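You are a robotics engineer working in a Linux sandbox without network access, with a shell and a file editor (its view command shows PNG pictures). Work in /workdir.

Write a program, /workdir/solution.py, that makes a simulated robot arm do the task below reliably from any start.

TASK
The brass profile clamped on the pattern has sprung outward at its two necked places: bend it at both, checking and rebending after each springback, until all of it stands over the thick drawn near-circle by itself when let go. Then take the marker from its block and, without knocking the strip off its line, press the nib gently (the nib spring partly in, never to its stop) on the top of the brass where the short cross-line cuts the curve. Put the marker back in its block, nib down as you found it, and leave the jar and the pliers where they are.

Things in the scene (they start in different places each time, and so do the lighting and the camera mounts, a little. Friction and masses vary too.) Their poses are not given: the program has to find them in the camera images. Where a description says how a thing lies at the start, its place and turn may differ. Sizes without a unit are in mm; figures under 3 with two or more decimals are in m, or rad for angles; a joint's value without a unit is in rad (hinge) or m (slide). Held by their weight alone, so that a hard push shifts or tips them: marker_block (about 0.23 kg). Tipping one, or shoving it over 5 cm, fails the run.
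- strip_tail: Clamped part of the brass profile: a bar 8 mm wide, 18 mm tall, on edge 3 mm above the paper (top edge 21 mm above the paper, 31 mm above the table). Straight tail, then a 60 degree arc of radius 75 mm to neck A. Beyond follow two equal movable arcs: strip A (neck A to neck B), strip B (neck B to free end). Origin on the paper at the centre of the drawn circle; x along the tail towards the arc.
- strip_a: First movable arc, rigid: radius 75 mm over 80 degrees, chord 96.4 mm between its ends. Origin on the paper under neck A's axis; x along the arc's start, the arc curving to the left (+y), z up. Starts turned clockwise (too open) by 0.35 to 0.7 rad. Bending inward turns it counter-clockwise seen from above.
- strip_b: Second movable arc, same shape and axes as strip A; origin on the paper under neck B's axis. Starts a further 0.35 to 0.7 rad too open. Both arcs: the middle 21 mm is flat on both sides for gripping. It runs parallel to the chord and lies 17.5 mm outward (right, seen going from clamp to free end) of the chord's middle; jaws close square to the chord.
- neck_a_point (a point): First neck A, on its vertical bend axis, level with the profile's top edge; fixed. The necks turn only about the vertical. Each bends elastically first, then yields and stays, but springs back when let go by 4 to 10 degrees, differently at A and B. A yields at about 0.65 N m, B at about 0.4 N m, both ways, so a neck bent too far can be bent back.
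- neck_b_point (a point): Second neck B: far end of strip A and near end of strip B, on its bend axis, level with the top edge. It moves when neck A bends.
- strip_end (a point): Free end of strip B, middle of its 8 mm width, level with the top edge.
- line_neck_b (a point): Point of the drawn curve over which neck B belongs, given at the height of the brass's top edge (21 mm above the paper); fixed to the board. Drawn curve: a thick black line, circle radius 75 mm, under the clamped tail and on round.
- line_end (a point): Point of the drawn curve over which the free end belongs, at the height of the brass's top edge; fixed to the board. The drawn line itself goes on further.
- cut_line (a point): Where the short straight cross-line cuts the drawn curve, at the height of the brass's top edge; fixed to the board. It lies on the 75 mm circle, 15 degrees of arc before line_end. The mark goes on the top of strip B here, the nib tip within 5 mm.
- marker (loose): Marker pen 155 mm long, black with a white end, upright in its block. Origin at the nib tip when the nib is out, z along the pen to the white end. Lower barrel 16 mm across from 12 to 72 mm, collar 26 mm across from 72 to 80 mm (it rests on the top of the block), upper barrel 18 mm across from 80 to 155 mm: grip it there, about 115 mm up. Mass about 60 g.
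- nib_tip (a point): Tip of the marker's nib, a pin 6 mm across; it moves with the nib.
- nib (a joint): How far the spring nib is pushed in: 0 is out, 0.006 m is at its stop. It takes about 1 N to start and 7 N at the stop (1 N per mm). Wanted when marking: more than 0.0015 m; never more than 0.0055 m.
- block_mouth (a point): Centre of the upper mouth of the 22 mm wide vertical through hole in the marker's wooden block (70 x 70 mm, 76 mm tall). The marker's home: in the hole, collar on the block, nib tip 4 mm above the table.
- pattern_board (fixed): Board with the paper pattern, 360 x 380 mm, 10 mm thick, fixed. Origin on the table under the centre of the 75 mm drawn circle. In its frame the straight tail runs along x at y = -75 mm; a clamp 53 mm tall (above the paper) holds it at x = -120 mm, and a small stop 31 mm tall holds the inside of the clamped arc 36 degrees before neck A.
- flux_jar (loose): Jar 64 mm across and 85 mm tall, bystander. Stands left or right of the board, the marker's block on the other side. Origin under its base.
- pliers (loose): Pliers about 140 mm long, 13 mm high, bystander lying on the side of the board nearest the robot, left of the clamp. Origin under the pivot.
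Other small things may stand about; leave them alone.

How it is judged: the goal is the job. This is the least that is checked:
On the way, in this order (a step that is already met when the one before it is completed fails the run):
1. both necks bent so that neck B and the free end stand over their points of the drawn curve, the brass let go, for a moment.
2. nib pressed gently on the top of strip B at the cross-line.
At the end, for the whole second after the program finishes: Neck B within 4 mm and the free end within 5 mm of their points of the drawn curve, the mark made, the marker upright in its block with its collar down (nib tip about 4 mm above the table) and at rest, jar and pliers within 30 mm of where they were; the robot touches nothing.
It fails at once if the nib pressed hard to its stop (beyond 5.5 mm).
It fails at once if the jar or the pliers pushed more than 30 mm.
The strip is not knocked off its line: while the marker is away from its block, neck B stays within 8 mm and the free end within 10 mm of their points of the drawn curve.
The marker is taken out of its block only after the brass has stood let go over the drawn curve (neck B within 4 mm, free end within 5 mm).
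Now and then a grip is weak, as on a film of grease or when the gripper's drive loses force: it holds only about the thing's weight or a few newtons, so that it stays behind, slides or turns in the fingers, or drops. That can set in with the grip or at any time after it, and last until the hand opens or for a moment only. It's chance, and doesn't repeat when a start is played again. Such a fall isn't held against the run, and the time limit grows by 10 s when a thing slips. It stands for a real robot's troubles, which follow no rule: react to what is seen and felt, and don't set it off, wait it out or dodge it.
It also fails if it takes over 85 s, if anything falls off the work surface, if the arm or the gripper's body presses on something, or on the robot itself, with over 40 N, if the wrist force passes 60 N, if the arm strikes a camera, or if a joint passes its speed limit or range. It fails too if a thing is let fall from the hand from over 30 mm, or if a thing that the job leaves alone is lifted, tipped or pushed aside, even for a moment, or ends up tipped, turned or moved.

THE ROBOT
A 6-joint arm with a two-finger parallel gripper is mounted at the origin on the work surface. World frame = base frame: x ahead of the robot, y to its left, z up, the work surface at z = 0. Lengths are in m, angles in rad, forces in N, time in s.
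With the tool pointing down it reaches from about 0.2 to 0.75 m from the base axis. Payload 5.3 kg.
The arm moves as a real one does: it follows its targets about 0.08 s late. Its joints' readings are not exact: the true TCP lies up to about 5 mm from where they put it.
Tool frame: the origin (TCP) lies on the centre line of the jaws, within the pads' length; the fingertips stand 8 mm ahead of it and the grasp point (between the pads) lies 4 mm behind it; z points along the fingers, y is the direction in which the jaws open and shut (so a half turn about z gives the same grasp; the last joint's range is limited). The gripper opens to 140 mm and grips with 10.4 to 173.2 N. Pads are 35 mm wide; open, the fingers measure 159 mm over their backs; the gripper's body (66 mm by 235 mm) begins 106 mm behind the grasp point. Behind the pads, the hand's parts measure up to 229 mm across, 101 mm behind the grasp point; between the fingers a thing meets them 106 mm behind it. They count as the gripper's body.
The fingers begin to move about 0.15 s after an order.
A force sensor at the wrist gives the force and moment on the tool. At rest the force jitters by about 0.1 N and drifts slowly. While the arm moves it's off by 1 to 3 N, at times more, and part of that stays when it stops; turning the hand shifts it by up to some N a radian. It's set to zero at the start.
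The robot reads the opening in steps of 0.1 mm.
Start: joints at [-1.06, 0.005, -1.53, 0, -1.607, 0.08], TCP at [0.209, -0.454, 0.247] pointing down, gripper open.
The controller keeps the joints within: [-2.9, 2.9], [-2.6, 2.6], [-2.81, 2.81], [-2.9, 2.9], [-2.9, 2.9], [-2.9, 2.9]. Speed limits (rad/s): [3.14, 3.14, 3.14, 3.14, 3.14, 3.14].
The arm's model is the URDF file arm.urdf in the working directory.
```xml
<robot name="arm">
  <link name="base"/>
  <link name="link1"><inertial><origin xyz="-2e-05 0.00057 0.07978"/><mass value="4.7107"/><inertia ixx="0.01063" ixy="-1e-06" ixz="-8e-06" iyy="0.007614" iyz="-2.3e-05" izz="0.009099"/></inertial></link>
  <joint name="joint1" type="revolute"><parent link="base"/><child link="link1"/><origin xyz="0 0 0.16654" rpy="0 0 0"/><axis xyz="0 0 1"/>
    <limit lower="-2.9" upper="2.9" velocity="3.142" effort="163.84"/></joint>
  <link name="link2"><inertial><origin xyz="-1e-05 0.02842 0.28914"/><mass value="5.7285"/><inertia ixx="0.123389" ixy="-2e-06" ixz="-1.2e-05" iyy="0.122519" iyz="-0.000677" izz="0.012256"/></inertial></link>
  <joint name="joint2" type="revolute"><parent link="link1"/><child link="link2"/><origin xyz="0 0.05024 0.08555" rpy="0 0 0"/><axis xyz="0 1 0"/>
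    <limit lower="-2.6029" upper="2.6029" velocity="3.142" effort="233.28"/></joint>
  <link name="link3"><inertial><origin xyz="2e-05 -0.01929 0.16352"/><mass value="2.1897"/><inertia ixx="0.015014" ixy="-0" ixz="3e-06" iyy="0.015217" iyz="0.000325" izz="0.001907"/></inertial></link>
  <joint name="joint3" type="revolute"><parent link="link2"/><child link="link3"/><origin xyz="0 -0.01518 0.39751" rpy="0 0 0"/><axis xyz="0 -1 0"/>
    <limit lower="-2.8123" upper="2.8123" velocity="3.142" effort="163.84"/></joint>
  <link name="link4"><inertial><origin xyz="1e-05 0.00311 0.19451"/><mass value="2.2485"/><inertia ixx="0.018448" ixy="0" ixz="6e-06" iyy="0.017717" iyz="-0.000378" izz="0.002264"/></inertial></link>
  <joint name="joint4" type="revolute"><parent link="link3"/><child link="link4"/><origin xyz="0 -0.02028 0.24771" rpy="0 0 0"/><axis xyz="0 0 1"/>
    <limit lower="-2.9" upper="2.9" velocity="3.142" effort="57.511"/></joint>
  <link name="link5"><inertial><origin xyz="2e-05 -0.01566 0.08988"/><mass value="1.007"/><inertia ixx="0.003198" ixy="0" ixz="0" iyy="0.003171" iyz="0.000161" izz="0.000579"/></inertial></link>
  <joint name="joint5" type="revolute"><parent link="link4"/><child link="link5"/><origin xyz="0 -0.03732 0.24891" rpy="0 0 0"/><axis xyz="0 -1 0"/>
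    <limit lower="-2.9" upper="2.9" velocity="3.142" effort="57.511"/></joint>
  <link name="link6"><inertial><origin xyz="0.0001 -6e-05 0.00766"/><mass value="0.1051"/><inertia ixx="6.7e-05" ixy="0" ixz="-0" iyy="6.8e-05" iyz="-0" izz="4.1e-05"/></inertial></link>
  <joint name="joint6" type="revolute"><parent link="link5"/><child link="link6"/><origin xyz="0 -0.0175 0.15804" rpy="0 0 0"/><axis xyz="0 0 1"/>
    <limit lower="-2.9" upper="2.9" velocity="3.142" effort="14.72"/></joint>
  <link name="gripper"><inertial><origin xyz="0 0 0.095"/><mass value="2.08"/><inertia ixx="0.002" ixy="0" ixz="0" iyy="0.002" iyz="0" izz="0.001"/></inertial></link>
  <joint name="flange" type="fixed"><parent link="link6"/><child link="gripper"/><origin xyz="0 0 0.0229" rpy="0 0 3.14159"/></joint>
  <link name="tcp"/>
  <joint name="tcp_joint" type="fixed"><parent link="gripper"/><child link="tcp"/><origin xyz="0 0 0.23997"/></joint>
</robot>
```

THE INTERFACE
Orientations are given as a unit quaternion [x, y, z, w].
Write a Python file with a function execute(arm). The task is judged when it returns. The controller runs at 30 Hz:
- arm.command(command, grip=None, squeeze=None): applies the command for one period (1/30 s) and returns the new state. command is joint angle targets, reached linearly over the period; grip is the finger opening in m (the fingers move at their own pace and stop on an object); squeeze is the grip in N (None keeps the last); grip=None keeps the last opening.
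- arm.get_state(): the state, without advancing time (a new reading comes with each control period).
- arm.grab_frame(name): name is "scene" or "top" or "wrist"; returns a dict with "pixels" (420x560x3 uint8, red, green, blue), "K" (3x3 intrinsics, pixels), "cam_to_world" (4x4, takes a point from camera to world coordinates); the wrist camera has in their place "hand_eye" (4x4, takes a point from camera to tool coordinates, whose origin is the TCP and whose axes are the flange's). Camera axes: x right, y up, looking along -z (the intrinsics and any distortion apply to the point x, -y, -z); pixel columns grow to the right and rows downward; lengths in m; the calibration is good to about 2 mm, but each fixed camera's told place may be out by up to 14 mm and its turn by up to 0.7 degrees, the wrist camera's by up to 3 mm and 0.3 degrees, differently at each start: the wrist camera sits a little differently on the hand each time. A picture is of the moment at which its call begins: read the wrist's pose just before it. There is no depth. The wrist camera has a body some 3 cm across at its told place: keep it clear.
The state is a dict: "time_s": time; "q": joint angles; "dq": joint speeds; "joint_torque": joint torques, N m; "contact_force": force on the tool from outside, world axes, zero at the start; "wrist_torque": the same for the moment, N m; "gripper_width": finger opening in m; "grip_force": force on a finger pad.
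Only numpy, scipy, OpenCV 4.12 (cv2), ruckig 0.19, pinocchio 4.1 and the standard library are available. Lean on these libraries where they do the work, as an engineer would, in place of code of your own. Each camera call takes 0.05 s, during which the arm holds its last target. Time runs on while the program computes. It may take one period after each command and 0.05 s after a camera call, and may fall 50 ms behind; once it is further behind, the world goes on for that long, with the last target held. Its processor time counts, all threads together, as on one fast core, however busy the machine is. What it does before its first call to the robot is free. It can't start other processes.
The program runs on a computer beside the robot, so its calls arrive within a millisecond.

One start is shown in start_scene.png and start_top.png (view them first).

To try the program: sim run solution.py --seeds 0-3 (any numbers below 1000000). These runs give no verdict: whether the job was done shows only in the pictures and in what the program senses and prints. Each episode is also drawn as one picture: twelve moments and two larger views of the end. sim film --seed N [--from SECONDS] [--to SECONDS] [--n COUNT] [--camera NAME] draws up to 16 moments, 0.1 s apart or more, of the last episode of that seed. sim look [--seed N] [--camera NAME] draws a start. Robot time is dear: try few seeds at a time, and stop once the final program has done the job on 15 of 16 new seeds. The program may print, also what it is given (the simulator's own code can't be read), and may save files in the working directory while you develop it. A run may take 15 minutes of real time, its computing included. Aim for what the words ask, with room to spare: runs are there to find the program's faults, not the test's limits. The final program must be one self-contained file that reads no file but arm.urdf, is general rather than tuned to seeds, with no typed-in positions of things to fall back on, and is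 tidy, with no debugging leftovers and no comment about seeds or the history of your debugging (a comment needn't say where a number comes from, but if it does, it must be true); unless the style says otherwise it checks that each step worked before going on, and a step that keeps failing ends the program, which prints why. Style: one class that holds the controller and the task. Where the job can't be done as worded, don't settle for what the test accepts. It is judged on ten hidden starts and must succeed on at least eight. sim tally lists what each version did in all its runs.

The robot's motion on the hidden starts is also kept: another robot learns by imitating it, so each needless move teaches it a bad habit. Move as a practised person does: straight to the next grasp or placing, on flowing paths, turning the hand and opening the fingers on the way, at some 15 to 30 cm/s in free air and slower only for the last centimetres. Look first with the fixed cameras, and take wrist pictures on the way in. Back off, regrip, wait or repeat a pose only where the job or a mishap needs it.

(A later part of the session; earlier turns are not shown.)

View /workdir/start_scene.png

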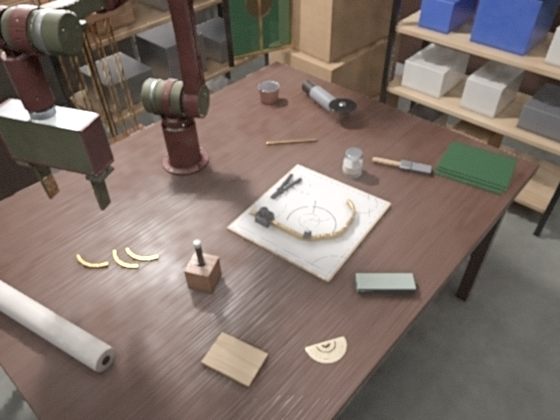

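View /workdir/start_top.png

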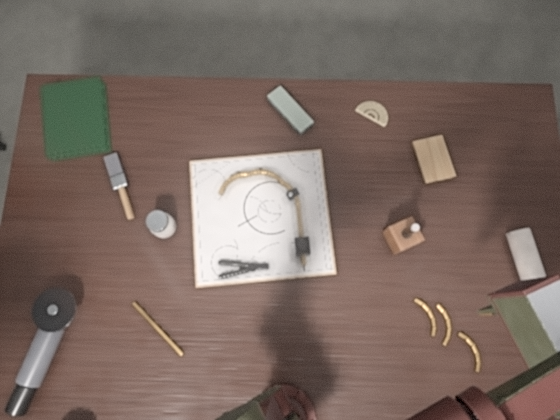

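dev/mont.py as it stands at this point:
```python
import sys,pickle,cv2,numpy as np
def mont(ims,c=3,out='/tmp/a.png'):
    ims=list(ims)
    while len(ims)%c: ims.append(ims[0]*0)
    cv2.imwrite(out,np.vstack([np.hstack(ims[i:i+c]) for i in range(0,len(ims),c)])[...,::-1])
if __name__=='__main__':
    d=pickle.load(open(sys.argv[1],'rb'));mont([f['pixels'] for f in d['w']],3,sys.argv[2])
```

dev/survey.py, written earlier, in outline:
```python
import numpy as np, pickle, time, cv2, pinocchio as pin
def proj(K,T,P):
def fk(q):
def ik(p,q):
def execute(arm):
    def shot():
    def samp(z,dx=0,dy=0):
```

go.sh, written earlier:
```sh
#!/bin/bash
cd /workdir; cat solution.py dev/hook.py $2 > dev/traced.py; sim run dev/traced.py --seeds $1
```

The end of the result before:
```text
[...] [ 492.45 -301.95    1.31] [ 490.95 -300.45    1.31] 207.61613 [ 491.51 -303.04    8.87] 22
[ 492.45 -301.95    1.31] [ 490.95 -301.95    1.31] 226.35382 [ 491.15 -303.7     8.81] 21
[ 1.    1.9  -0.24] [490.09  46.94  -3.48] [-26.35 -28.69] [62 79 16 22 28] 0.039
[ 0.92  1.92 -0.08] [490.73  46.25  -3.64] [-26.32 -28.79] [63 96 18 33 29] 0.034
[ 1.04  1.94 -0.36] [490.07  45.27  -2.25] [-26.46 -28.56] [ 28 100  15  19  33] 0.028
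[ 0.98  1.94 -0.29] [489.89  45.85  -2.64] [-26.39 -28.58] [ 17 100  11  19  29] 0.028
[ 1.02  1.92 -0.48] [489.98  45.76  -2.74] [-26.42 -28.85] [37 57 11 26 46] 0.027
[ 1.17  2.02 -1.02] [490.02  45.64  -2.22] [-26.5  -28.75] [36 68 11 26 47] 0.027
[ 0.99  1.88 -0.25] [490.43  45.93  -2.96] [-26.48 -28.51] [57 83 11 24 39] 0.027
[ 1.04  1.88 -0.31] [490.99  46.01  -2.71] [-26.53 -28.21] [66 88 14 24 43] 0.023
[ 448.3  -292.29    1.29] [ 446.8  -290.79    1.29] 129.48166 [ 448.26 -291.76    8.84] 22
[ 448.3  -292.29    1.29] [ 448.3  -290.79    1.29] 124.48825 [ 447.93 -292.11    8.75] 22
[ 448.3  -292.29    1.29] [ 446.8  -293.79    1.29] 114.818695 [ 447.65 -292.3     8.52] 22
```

```bash
cd /workdir; dev/go.sh 0
```

```text
seed 0: ran (31.04 s, 0.14 s of it while the program computed)
  peaks (forces smoothed over 0.04 s; joint_speed as a share of its limit): {'wrist_N': 14.42, 'joint_speed': 0.27}
  printed:
    0.00 [0] search_marker (array([ 495.38, -302.91,   12.42]), np.float32(245.28372))
    2.65 [1] calibrate_mount [ 1.38 -0.94  0.03]
    2.65 [1] measure_pattern (array([498.05,  15.74,  -2.05]), array([-7.03]), array([-36.7, -37.1]), array([ 60.71, 154.3 ]), array([56, 85, 23, 23,  5]))
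    3.47 [2] calibrate_mount [ 1.08 -0.85  0.62]
    3.47 [2] measure_pattern (array([498.3 ,  15.45,  -2.63]), array([-7.16]), array([-36.36, -38.42]), array([ 60.16, 155.58]), array([ 12, 100,  12,  22,  32]))
    4.38 [2] close_jaws (0.008927, 0.008927, 57.31159357375532, array([-0.26, -0.15,  0.01]))
    8.68 [3] measure_pattern (array([497.57,  15.15,  -3.5 ]), array([-7.1]), array([-1.93, -4.94]), array([ 3.25, 12.66]), array([23, 15,  9, 23, 24]))
    [4. 4.] [-1.93 -4.94] [0.   0.01]
    9.43 [3] close_jaws (0.00904, 0.00904, 57.7858417108655, array([-3.52,  0.53,  1.04]))
    11.90 [4] measure_pattern (array([497.5 ,  15.04,  -3.43]), array([-7.14]), array([ 1.39, -1.52]), array([2.34, 2.31]), array([13, 11,  8, 23, 26]))
    [5.93 8.94] [ 1.39 -1.52] [0. 0.]
    12.62 [4] close_jaws (0.00904, 0.00904, 56.51023155078292, array([-3.86, -4.86, -0.49]))
    14.92 [5] measure_pattern (array([497.46,  15.06,  -3.48]), array([-7.14]), array([1.42, 0.29]), array([2.38, 4.03]), array([13, 11,  8, 23, 25]))
    [ 4.54 10.46] [1.42 0.29] [0. 0.]
    16.70 [6] search_marker (array([ 491.5 , -303.58,    0.52]), np.float32(230.02464))
    17.62 [7] fit_marker_end (array([ 490.89, -303.13,    0.52]), (np.float64(8.84201038329706), np.int64(22)))
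    18.50 [7] close_jaws (0.017289, 0.017289, 39.9964752048254, array([-5.76, -3.59,  1.03]))
    21.67 [10] measure_pattern (array([498.28,  15.26,  -3.68]), array([-7.08]), array([1.5, 0.8]), array([2.52, 4.95]), array([54, 23, 14, 24, 26]))
    data/run_218811286.pkl
seed 0 drawn, picture: /workdir/pics/film_25_0.png
1 run
```

View /workdir/pics/film_25_0.png

```bash
cd /workdir; cat > dev/show.py <<'E'
import sys,pickle,numpy as np;sys.path+=['.','dev']
from mont import mont
from survey import fk
np.set_printoptions(precision=2,suppress=True,linewidth=200)
d=pickle.load(open(sys.argv[1],'rb'))
mont([f['pixels'] for f in d['frames'] if f['name']=='wrist'],4)
a=list(map(float,sys.argv[2:]))
for t0,t1,st in zip(a[::3],a[1::3],a[2::3]):
  for s,q,g in [l for l in d['log'] if t0<=l[0]['time_s']<=t1][::int(st)]:
    T=fk(s['q']);C=fk(q);yaw=lambda T:np.degrees(np.arctan2(T[1,0],T[0,0]))
    print(f"{s['time_s']:.2f}",C[:3,3]*1e3,(T-C)[:3,3]*1e3,f"{yaw(C):.1f} {yaw(T)-yaw(C):.2f}",s['contact_force'],s['wrist_torque'][2].round(2),round(s['gripper_width']*1e3,1),round(s['grip_force']))
  print()
E
python3 dev/show.py data/run_218811286.pkl 3.5 15 3 21.6 24 2
```

View /tmp/a.png

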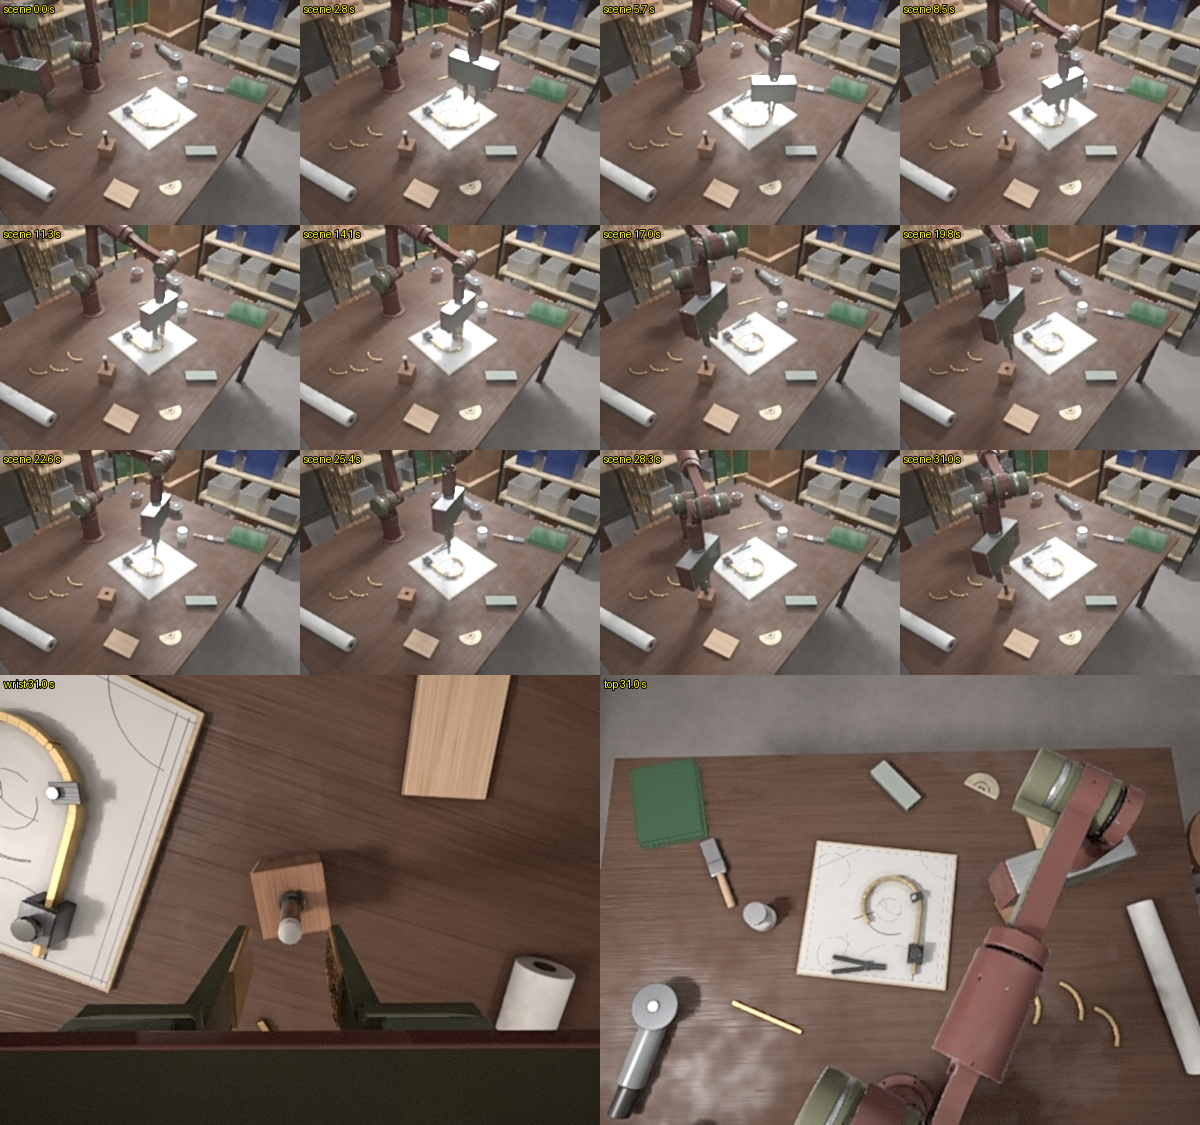

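```text
3.55 [623.91 100.03  74.27] [ 2.11 -0.08 10.08] -81.4 -0.29 [ 0.64 -1.13 -0.98] -0.0 49.9 0
3.65 [622.87 100.3   56.44] [ 2.91  0.11 14.71] -81.4 -0.11 [ 1.02 -0.29  0.44] -0.01 49.9 0
3.75 [622.21 100.4   40.62] [ 2.14  0.15 12.82] -81.8 0.30 [ 1.1  -0.32 -0.96] 0.01 49.9 0
3.85 [621.71 100.49  29.54] [1.51 0.07 8.77] -82.0 0.17 [ 1.81 -0.54 -0.89] -0.01 49.9 0
3.95 [621.35 100.59  23.96] [ 0.77 -0.02  4.21] -82.0 0.01 [ 1.13 -0.08 -1.52] -0.01 49.9 0
4.05 [621.24 100.62  22.43] [0.33 0.02 1.23] -81.9 0.01 [ 1.22 -0.29 -0.81] 0.01 49.9 0
4.15 [621.24 100.62  22.37] [0.33 0.1  0.39] -81.9 0.01 [ 1.17 -0.2  -0.15] 0.01 49.9 0
4.25 [621.24 100.62  22.37] [0.37 0.14 0.37] -81.9 0.01 [ 1.35 -0.26  0.02] -0.0 35.8 0
4.35 [621.24 100.62  22.37] [0.24 0.08 0.29] -81.9 0.00 [-0.06 -3.55  1.26] -0.17 9.0 26
4.45 [621.2  100.64  22.37] [0.18 0.07 0.19] -81.9 -0.03 [ 1.07 -0.67  0.11] -0.02 8.9 57
4.55 [620.62 100.87  22.37] [ 0.65 -0.16  0.1 ] -81.5 -0.40 [2.16 0.91 0.98] 0.01 8.9 57
4.65 [618.74 101.6   22.37] [ 1.45 -0.37 -1.13] -80.3 -0.95 [3.15 1.34 3.67] 0.04 8.9 57
4.75 [615.23 102.86  22.37] [ 2.35 -0.55 -3.33] -78.1 -1.56 [4.35 2.45 8.52] 0.06 8.9 57
4.85 [610.36 104.43  22.37] [ 3.31 -0.7  -3.77] -75.1 -2.11 [4.52 1.53 9.34] 0.03 8.9 57
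4.95 [604.9  105.94  22.37] [ 3.82 -0.69 -3.77] -71.6 -2.35 [4.7  1.68 9.51] -0.03 8.9 57
5.05 [599.35 107.2   22.37] [ 4.04 -0.57 -3.68] -68.2 -2.40 [4.64 0.81 9.29] -0.09 8.9 58
5.15 [593.77 108.21  22.37] [ 4.16 -0.41 -3.6 ] -64.8 -2.42 [3.06 1.29 8.43] -0.17 8.9 58
5.25 [588.18 108.96  22.37] [ 4.13 -0.19 -3.57] -61.4 -2.42 [3.69 1.01 9.47] -0.2 8.9 58
5.35 [582.58 109.46  22.37] [ 4.11  0.   -3.54] -57.9 -2.42 [3.46 2.4  9.81] -0.21 8.9 58
5.45 [576.99 109.7   22.37] [ 4.1   0.19 -3.51] -54.5 -2.42 [2.68 2.32 9.37] -0.2 8.9 58
5.55 [571.43 109.69  22.37] [ 4.08  0.38 -3.47] -51.1 -2.42 [2.57 2.82 9.92] -0.19 8.9 58
5.65 [565.9  109.42  22.37] [ 4.06  0.56 -3.43] -47.6 -2.42 [1.76 2.64 9.42] -0.2 8.9 58
5.75 [560.42 108.91  22.37] [ 4.02  0.74 -3.39] -44.2 -2.41 [2.04 2.24 9.21] -0.18 8.9 58
5.85 [555.   108.16  22.37] [ 3.98  0.92 -3.35] -40.8 -2.41 [1.7  2.52 8.66] -0.19 8.9 58
5.95 [549.66 107.17  22.37] [ 3.93  1.1  -3.31] -37.3 -2.41 [1.98 2.76 9.17] -0.19 8.9 58
6.05 [544.39 105.95  22.37] [ 3.87  1.27 -3.27] -33.9 -2.41 [0.78 2.89 8.84] -0.18 8.9 58
6.15 [539.22 104.5   22.37] [ 3.8   1.44 -3.23] -30.5 -2.41 [0.23 3.1  9.09] -0.17 8.9 58
6.25 [534.16 102.83  22.37] [ 3.65  1.68 -3.21] -27.1 -2.40 [-0.62  1.58  8.78] -0.2 8.9 58
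6.35 [529.22 100.94  22.37] [ 3.22  2.05 -3.27] -23.6 -2.38 [-0.95 -1.36  9.13] -0.33 8.9 58
6.45 [524.4   98.85  22.37] [ 2.53  2.54 -3.41] -20.2 -2.35 [-1.37 -6.15  8.42] -0.54 8.9 58
6.55 [519.71  96.56  22.37] [ 2.06  2.79 -3.47] -16.8 -2.25 [-2.63 -8.89  8.38] -0.64 9.0 58
6.65 [515.18  94.08  22.37] [ 1.93  2.92 -3.45] -13.3 -2.22 [-1.1  -9.68  8.38] -0.68 9.0 58
6.75 [510.79  91.42  22.37] [ 1.89  3.06 -3.4 ] -9.9 -2.21 [ -1.61 -10.07   8.62] -0.69 9.0 58
6.85 [506.59  88.6   22.37] [ 1.86  3.18 -3.33] -6.5 -2.20 [ -0.88 -10.26   8.89] -0.7 9.0 58
6.95 [502.88  85.87  22.37] [ 1.6   3.12 -3.26] -3.4 -1.99 [ -1.93 -10.36   8.7 ] -0.71 9.0 58
7.05 [500.19  83.73  22.37] [ 0.98  2.72 -3.19] -1.0 -1.47 [ -1.73 -10.9    8.5 ] -0.69 9.0 58
7.15 [498.7   82.49  22.37] [ 0.24  2.13 -3.13] 0.3 -0.80 [ -1.55 -10.19   8.57] -0.7 9.0 58
7.25 [498.19  82.06  22.37] [-0.36  1.6  -3.1 ] 0.8 -0.22 [ -1.62 -10.43   7.43] -0.7 9.0 58
7.35 [498.15  82.02  22.37] [-0.6   1.36 -3.09] 0.8 0.05 [ -1.21 -10.53   8.02] -0.73 9.0 58
7.45 [498.15  82.02  22.37] [-0.61  1.33 -3.1 ] 0.8 0.10 [ -1.2  -10.79   7.86] -0.73 9.0 58
7.55 [498.17  82.04  22.37] [-0.64  1.3  -3.1 ] 0.8 0.13 [ -1.31 -10.77   7.9 ] -0.73 9.0 58
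7.65 [498.6   82.4   22.37] [-1.07  1.09 -3.11] 0.4 0.52 [-0.66 -4.85  5.79] -0.14 10.2 8
7.75 [499.99  83.55  22.37] [-2.63 -0.   -3.21] -0.8 1.20 [-4.73 -0.28 -0.18] 0.03 32.1 0
7.85 [502.56  85.57  22.37] [-5.15 -2.03 -3.18] -3.0 1.69 [-6.34 -2.05 -0.37] 0.04 47.7 0
7.95 [505.92  88.03  22.37] [-5.61 -3.53 -2.51] -5.8 1.94 [-5.32 -1.73  0.3 ] 0.05 49.7 0
8.05 [509.46  90.43  22.37] [-5.09 -3.79 -2.09] -8.7 1.94 [-4.78 -1.08 -0.51] 0.03 49.9 0
8.15 [512.53  92.35  22.37] [-4.15 -3.48 -1.94] -11.1 1.61 [-4.96 -1.58 -0.07] 0.04 49.9 0
8.25 [514.45  93.49  22.37] [-2.92 -2.9  -1.89] -12.6 0.98 [-4.02 -1.45  0.02] 0.02 49.9 0
8.35 [515.16  93.9   22.37] [-1.13 -2.07 -1.51] -13.1 0.37 [-4.54 -1.61  0.37] 0.01 49.9 0
8.45 [515.24  93.95  22.37] [ 0.28 -1.33 -0.79] -13.2 0.07 [-4.25 -0.98  0.23] 0.02 49.9 0
8.55 [515.24  93.95  22.37] [ 0.23 -1.09 -0.41] -13.2 0.03 [-4.31 -1.11 -0.21] 0.03 49.9 0
8.65 [515.24  93.95  22.37] [ 0.29 -0.89 -0.2 ] -13.2 0.04 [-4.23 -1.37 -0.27] 0.02 49.9 0
8.80 [515.19  93.95  22.35] [ 0.35 -0.74 -0.05] -13.2 0.06 [-4.16 -1.14 -0.1 ] 0.03 49.9 0
8.90 [514.55  94.06  22.09] [ 0.82 -0.36  0.17] -13.4 0.19 [-4.32 -1.25 -0.22] 0.02 49.9 0
9.00 [513.52  94.22  21.69] [1.68 0.13 0.53] -13.8 0.24 [-4.37 -1.35  0.04] 0.05 49.9 0
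9.10 [513.06  94.3   21.51] [2.08 0.41 0.71] -14.0 0.11 [-4.48 -1.11 -0.14] 0.03 49.9 0
9.20 [513.04  94.3   21.5 ] [1.87 0.47 0.55] -14.0 0.02 [-3.89 -1.3  -0.12] 0.02 49.9 0
9.30 [513.04  94.3   21.5 ] [ 0.68  0.16 -0.34] -14.0 0.01 [-4.23 -1.29 -0.21] 0.02 35.8 0
9.40 [513.04  94.3   21.5 ] [-0.24 -0.07 -1.04] -14.0 0.01 [-4.35 -1.92  1.45] 0.33 9.0 32
9.50 [513.01  94.28  21.5 ] [-0.69  0.22 -1.35] -13.9 -0.03 [-3.14  0.41  0.67] 0.17 9.0 58
9.60 [512.58  93.98  21.5 ] [-0.5   0.47 -0.99] -13.5 -0.42 [-2.72  0.57  0.62] 0.17 9.0 58
9.70 [511.19  92.99  21.5 ] [-0.13  1.1  -0.72] -12.3 -0.97 [-2.18 -3.62 -0.73] -0.01 9.0 58
9.80 [508.67  91.11  21.5 ] [-0.01  2.13 -0.69] -9.9 -1.63 [ -1.06 -12.52  -1.35] -0.44 9.0 58
9.90 [505.35  88.43  21.5 ] [ 0.    2.72 -0.68] -6.6 -2.21 [ -0.72 -14.5   -1.82] -0.52 9.0 58
10.00 [501.82  85.31  21.5 ] [-0.22  2.99 -0.54] -3.0 -2.46 [ -0.85 -14.28  -1.84] -0.62 9.0 58
10.10 [498.5   82.06  21.5 ] [ 0.1   3.2  -0.46] 0.6 -2.49 [  0.94 -14.86  -2.06] -0.76 9.0 58
10.20 [495.71  79.08  21.5 ] [-0.33  3.04 -0.44] 3.9 -2.23 [ -0.86 -13.99  -2.44] -0.87 9.0 58
10.30 [493.81  76.89  21.5 ] [-1.04  2.5  -0.44] 6.2 -1.63 [ -0.76 -14.96  -1.7 ] -0.92 9.0 58
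10.40 [492.84  75.72  21.5 ] [-1.6   1.83 -0.4 ] 7.4 -0.91 [ -1.   -14.58  -1.98] -0.91 9.0 58
10.50 [492.56  75.38  21.5 ] [-1.99  1.29 -0.38] 7.7 -0.35 [ -0.51 -14.85  -1.97] -0.92 9.0 58
10.60 [492.54  75.36  21.5 ] [-2.11  1.09 -0.38] 7.8 -0.12 [ -0.29 -14.88  -2.03] -0.92 9.0 58
10.70 [492.54  75.36  21.5 ] [-2.11  1.07 -0.38] 7.8 -0.09 [ -0.29 -14.96  -2.2 ] -0.92 9.0 59
10.80 [492.62  75.45  21.5 ] [-2.19  0.99 -0.38] 7.7 0.00 [ -0.43 -14.97  -2.28] -0.94 9.0 59
10.90 [493.16  76.06  21.5 ] [-2.76  0.69 -0.38] 7.0 0.65 [-1.9  -2.98  0.33] 0.0 15.6 1
11.00 [494.57  77.64  21.5 ] [-4.23 -0.86 -0.4 ] 5.4 1.24 [-4.44 -2.22  0.13] 0.05 40.7 0
11.10 [496.89  80.08  21.5 ] [-5.92 -2.68 -0.06] 2.8 1.73 [-5.76 -3.23 -0.42] 0.05 48.8 0
11.20 [499.74  82.87  21.5 ] [-5.9  -3.18  0.62] -0.2 1.98 [-5.85 -1.6  -0.45] 0.05 49.8 0
11.30 [502.64  85.49  21.5 ] [-5.43 -3.08  0.91] -3.1 1.91 [-5.38 -2.33  0.32] 0.04 49.9 0
11.40 [504.99  87.47  21.5 ] [-4.63 -2.58  1.02] -5.4 1.47 [-4.59 -1.84 -0.27] 0.04 49.9 0
11.50 [506.32  88.54  21.5 ] [-3.62 -1.9   1.06] -6.7 0.79 [-4.98 -1.62 -0.91] 0.03 49.9 0
11.60 [506.73  88.86  21.5 ] [-2.16 -1.06  1.04] -7.1 0.21 [-4.69 -1.37  0.03] 0.04 49.9 0
11.70 [506.75  88.88  21.5 ] [-1.07 -0.43  0.79] -7.1 -0.01 [-4.61 -1.63 -0.08] 0.04 49.9 0
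11.80 [506.75  88.88  21.5 ] [-0.58 -0.09  0.41] -7.1 -0.03 [-4.45 -1.43  0.05] 0.05 49.9 0
11.90 [506.75  88.88  21.5 ] [-0.32  0.13  0.1 ] -7.1 -0.03 [-4.34 -1.56 -0.16] 0.04 49.9 0
12.05 [506.53  88.86  21.51] [ 0.08  0.32 -0.13] -7.1 -0.01 [-4.47 -1.49 -0.23] 0.03 49.9 0
12.15 [505.48  88.79  21.54] [ 1.11  0.51 -0.16] -7.2 0.03 [-4.24 -1.56 -0.09] 0.04 49.9 0
12.25 [504.56  88.73  21.57] [ 1.99  0.78 -0.19] -7.3 0.02 [-4.46 -1.3  -0.11] 0.04 49.9 0
12.35 [504.43  88.72  21.57] [ 2.09  0.91 -0.19] -7.3 -0.01 [-4.51 -1.4  -0.32] 0.03 49.9 0
12.45 [504.43  88.72  21.57] [ 1.74  0.84 -0.45] -7.3 -0.02 [-4.77 -1.33  0.16] 0.03 43.5 0
12.55 [504.43  88.72  21.57] [ 0.61  0.55 -1.25] -7.3 -0.02 [-4.86 -1.35 -0.39] 0.02 17.5 0
12.65 [504.43  88.72  21.57] [ 0.08  0.34 -1.15] -7.3 -0.05 [-3.72 -5.02 -0.56] -0.13 9.0 57
12.75 [504.27  88.54  21.57] [ 0.01  0.45 -0.81] -7.0 -0.27 [-3.52 -5.62 -1.4 ] -0.08 9.0 57
12.85 [503.54  87.72  21.57] [ 0.2   1.07 -0.56] -6.1 -0.84 [-2.98 -8.68 -2.34] -0.23 9.0 57
12.95 [502.05  85.97  21.57] [ 0.41  1.86 -0.52] -4.0 -1.48 [ -2.35 -13.39  -2.83] -0.48 9.0 57
13.05 [500.09  83.48  21.57] [ 0.4   2.4  -0.54] -1.1 -1.94 [ -2.32 -14.39  -3.14] -0.62 9.0 57
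13.15 [498.09  80.72  21.57] [ 0.11  2.64 -0.53] 2.1 -2.11 [ -2.17 -14.51  -3.3 ] -0.72 9.0 57
13.25 [496.43  78.18  21.57] [-0.36  2.5  -0.48] 4.9 -1.90 [ -3.04 -13.62  -3.29] -0.79 9.0 57
13.35 [495.35  76.41  21.57] [-0.94  2.   -0.44] 6.8 -1.32 [ -2.97 -13.4   -2.94] -0.85 9.2 57
13.45 [494.89  75.63  21.57] [-1.41  1.36 -0.38] 7.7 -0.61 [ -3.19 -12.97  -2.78] -0.87 9.2 57
13.55 [494.8   75.48  21.57] [-1.64  0.95 -0.34] 7.9 -0.16 [ -2.78 -13.26  -3.51] -0.87 9.2 57
13.65 [494.8   75.48  21.57] [-1.68  0.85 -0.33] 7.9 -0.04 [ -2.59 -13.49  -3.52] -0.87 9.2 57
13.75 [494.81  75.48  21.57] [-1.69  0.84 -0.34] 7.9 -0.02 [ -2.67 -13.68  -3.44] -0.88 9.2 57
13.85 [494.96  75.68  21.57] [-1.84  0.63 -0.34] 7.6 0.19 [ -2.49 -13.66  -3.5 ] -0.89 9.2 57
13.95 [495.62  76.58  21.57] [-2.48  0.   -0.31] 6.7 0.99 [-5.3  -0.03  0.2 ] 0.05 23.4 1
14.05 [497.08  78.47  21.57] [-4.   -1.95 -0.34] 4.6 1.52 [-5.93 -2.65 -0.73] 0.05 45.4 0
14.15 [499.22  81.06  21.57] [-4.94 -3.53  0.46] 1.8 1.93 [-5.68 -1.62  0.1 ] 0.03 49.5 0
14.25 [501.7   83.82  21.57] [-4.6  -3.85  1.27] -1.3 2.07 [-4.91 -2.21 -0.1 ] 0.02 49.9 0
14.35 [504.06  86.24  21.57] [-4.06 -3.64  1.55] -4.1 1.85 [-4.67 -1.67 -0.12] 0.04 49.9 0
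14.45 [505.77  87.88  21.57] [-3.25 -3.06  1.65] -6.1 1.28 [-4.66 -1.35 -0.4 ] 0.03 49.9 0
14.55 [506.56  88.62  21.57] [-2.26 -2.34  1.67] -7.0 0.58 [-4.62 -1.45 -0.18] 0.04 49.9 0
14.65 [506.72  88.77  21.57] [-1.   -1.57  1.45] -7.1 0.13 [-4.6  -1.57 -0.06] 0.03 49.9 0
14.75 [506.72  88.77  21.57] [-0.33 -1.12  0.98] -7.1 0.02 [-4.69 -1.56 -0.19] 0.04 49.9 0
14.85 [506.72  88.77  21.57] [-0.02 -0.87  0.51] -7.1 0.02 [-4.68 -1.55 -0.17] 0.04 49.9 0
15.00 [506.72  88.77  21.59] [ 0.2  -0.65  0.08] -7.1 0.03 [-4.7  -1.53 -0.18] 0.04 49.9 0

21.60 [474.46  86.45 146.52] [-0.16 -0.34  0.3 ] 17.9 -0.04 [-5.4  -3.23 -1.03] 0.03 17.3 40
21.67 [474.46  86.45 146.52] [-0.04 -0.31  0.21] 17.9 -0.04 [-5.49 -3.13 -1.1 ] 0.05 17.3 40
21.78 [474.41  86.4  146.52] [ 0.05 -0.08  0.15] 17.9 -0.03 [-5.4  -3.05 -0.97] 0.05 17.3 40
21.85 [474.12  86.03 146.48] [0.37 0.39 0.19] 17.9 -0.01 [-5.45 -3.03 -0.83] 0.05 17.3 40
21.92 [473.51  85.27 146.36] [ 0.57  1.04 -0.21] 17.9 -0.01 [-5.38 -3.08  0.01] 0.05 17.3 40
21.98 [472.78  84.37 146.15] [ 0.32  1.69 -1.05] 17.9 -0.01 [-5.84 -3.19 -0.59] 0.06 17.3 40
22.05 [472.2   83.65 145.83] [-0.21  2.11 -1.99] 17.9 0.00 [-5.81 -3.26 -0.71] 0.05 17.3 40
22.12 [471.96  83.35 145.41] [-0.84  2.17 -2.68] 17.9 0.12 [-5.6  -3.49 -0.96] 0.06 17.3 40
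22.18 [471.94  83.32 144.92] [-1.17  2.1  -2.72] 17.9 0.17 [-5.95 -2.4  -1.32] 0.04 17.3 40
22.25 [471.94  83.32 144.39] [-1.    1.81 -2.13] 17.9 0.16 [-5.86 -3.29 -0.85] 0.04 17.3 40
22.32 [471.94  83.32 143.86] [-0.74  1.48 -1.47] 17.9 0.13 [-5.54 -2.95 -0.63] 0.05 17.3 40
22.38 [471.94  83.32 143.32] [-0.52  1.13 -0.87] 17.9 0.10 [-5.59 -3.04 -0.74] 0.04 17.3 40
22.45 [471.94  83.32 142.79] [-0.35  0.81 -0.4 ] 17.9 0.06 [-5.57 -3.05 -0.75] 0.06 17.3 40
22.52 [471.94  83.32 142.26] [-0.22  0.55 -0.04] 17.9 0.04 [-5.64 -2.86 -0.64] 0.07 17.3 40
22.58 [471.94  83.32 141.72] [-0.13  0.35  0.21] 17.9 0.02 [-5.64 -3.16 -0.76] 0.05 17.3 40
22.65 [471.94  83.32 141.19] [-0.07  0.21  0.37] 17.9 0.00 [-5.77 -3.33 -0.77] 0.05 17.3 40
22.72 [471.94  83.32 140.66] [-0.04  0.11  0.47] 17.9 -0.01 [-5.58 -3.31 -0.76] 0.06 17.3 40
22.78 [471.94  83.32 140.12] [-0.01  0.06  0.58] 17.9 -0.01 [-5.54 -3.29 -1.05] 0.05 17.3 40
22.85 [471.94  83.32 139.59] [0.02 0.04 0.7 ] 17.9 -0.01 [-5.4  -2.98 -0.89] 0.04 17.3 40
22.92 [471.94  83.32 139.06] [0.06 0.04 0.82] 17.9 -0.01 [-5.62 -3.08 -0.64] 0.05 17.3 40
22.98 [471.94  83.32 138.52] [0.08 0.05 0.94] 17.9 -0.01 [-5.81 -3.2  -0.86] 0.05 17.3 40
23.05 [471.94  83.32 137.99] [0.11 0.05 1.05] 17.9 -0.01 [-5.87 -3.39 -0.46] 0.07 17.3 40
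23.12 [471.94  83.32 137.46] [0.14 0.06 1.17] 17.9 -0.01 [-5.63 -3.27 -0.74] 0.06 17.3 40
23.18 [471.94  83.32 136.92] [0.17 0.07 1.29] 17.9 -0.01 [-5.92 -3.25 -0.92] 0.06 17.3 40
23.25 [471.94  83.32 136.39] [0.2  0.08 1.41] 17.9 -0.01 [-5.72 -3.2  -0.59] 0.07 17.3 40
23.32 [471.94  83.32 135.86] [0.23 0.09 1.56] 17.9 -0.01 [-5.77 -3.06 -0.29] 0.05 17.3 40
23.38 [471.94  83.32 135.32] [0.27 0.1  1.7 ] 17.9 -0.01 [-5.84 -3.15  0.04] 0.05 17.3 40
23.45 [471.94  83.32 134.79] [0.31 0.11 1.84] 17.9 -0.01 [-6.07 -3.05  0.47] 0.05 17.3 40
23.52 [471.94  83.32 134.26] [0.34 0.12 1.97] 17.9 -0.01 [-6.1  -2.66  0.59] 0.07 17.3 40
23.58 [471.94  83.32 133.74] [0.37 0.13 2.08] 17.9 -0.01 [-5.75 -2.95  0.72] 0.05 17.3 40
23.65 [471.94  83.32 133.27] [0.39 0.13 2.16] 17.9 -0.01 [-6.24 -3.27  0.87] 0.06 17.3 40
23.72 [471.94  83.32 132.88] [0.41 0.14 2.18] 17.9 -0.01 [-6.33 -2.99  1.3 ] 0.05 17.3 40
23.78 [471.94  83.32 132.6 ] [0.42 0.14 2.  ] 17.9 -0.01 [-5.86 -2.87  1.68] 0.06 17.3 40
23.85 [471.94  83.32 132.43] [0.34 0.12 1.51] 17.9 -0.01 [-5.94 -2.85  1.62] 0.05 17.3 40
23.92 [471.94  83.32 132.35] [0.28 0.1  1.07] 17.9 -0.01 [-5.97 -3.17  1.68] 0.07 17.3 40
23.98 [471.94  83.32 132.32] [0.23 0.09 0.72] 17.9 -0.01 [-5.99 -3.05  2.02] 0.06 17.3 40
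```

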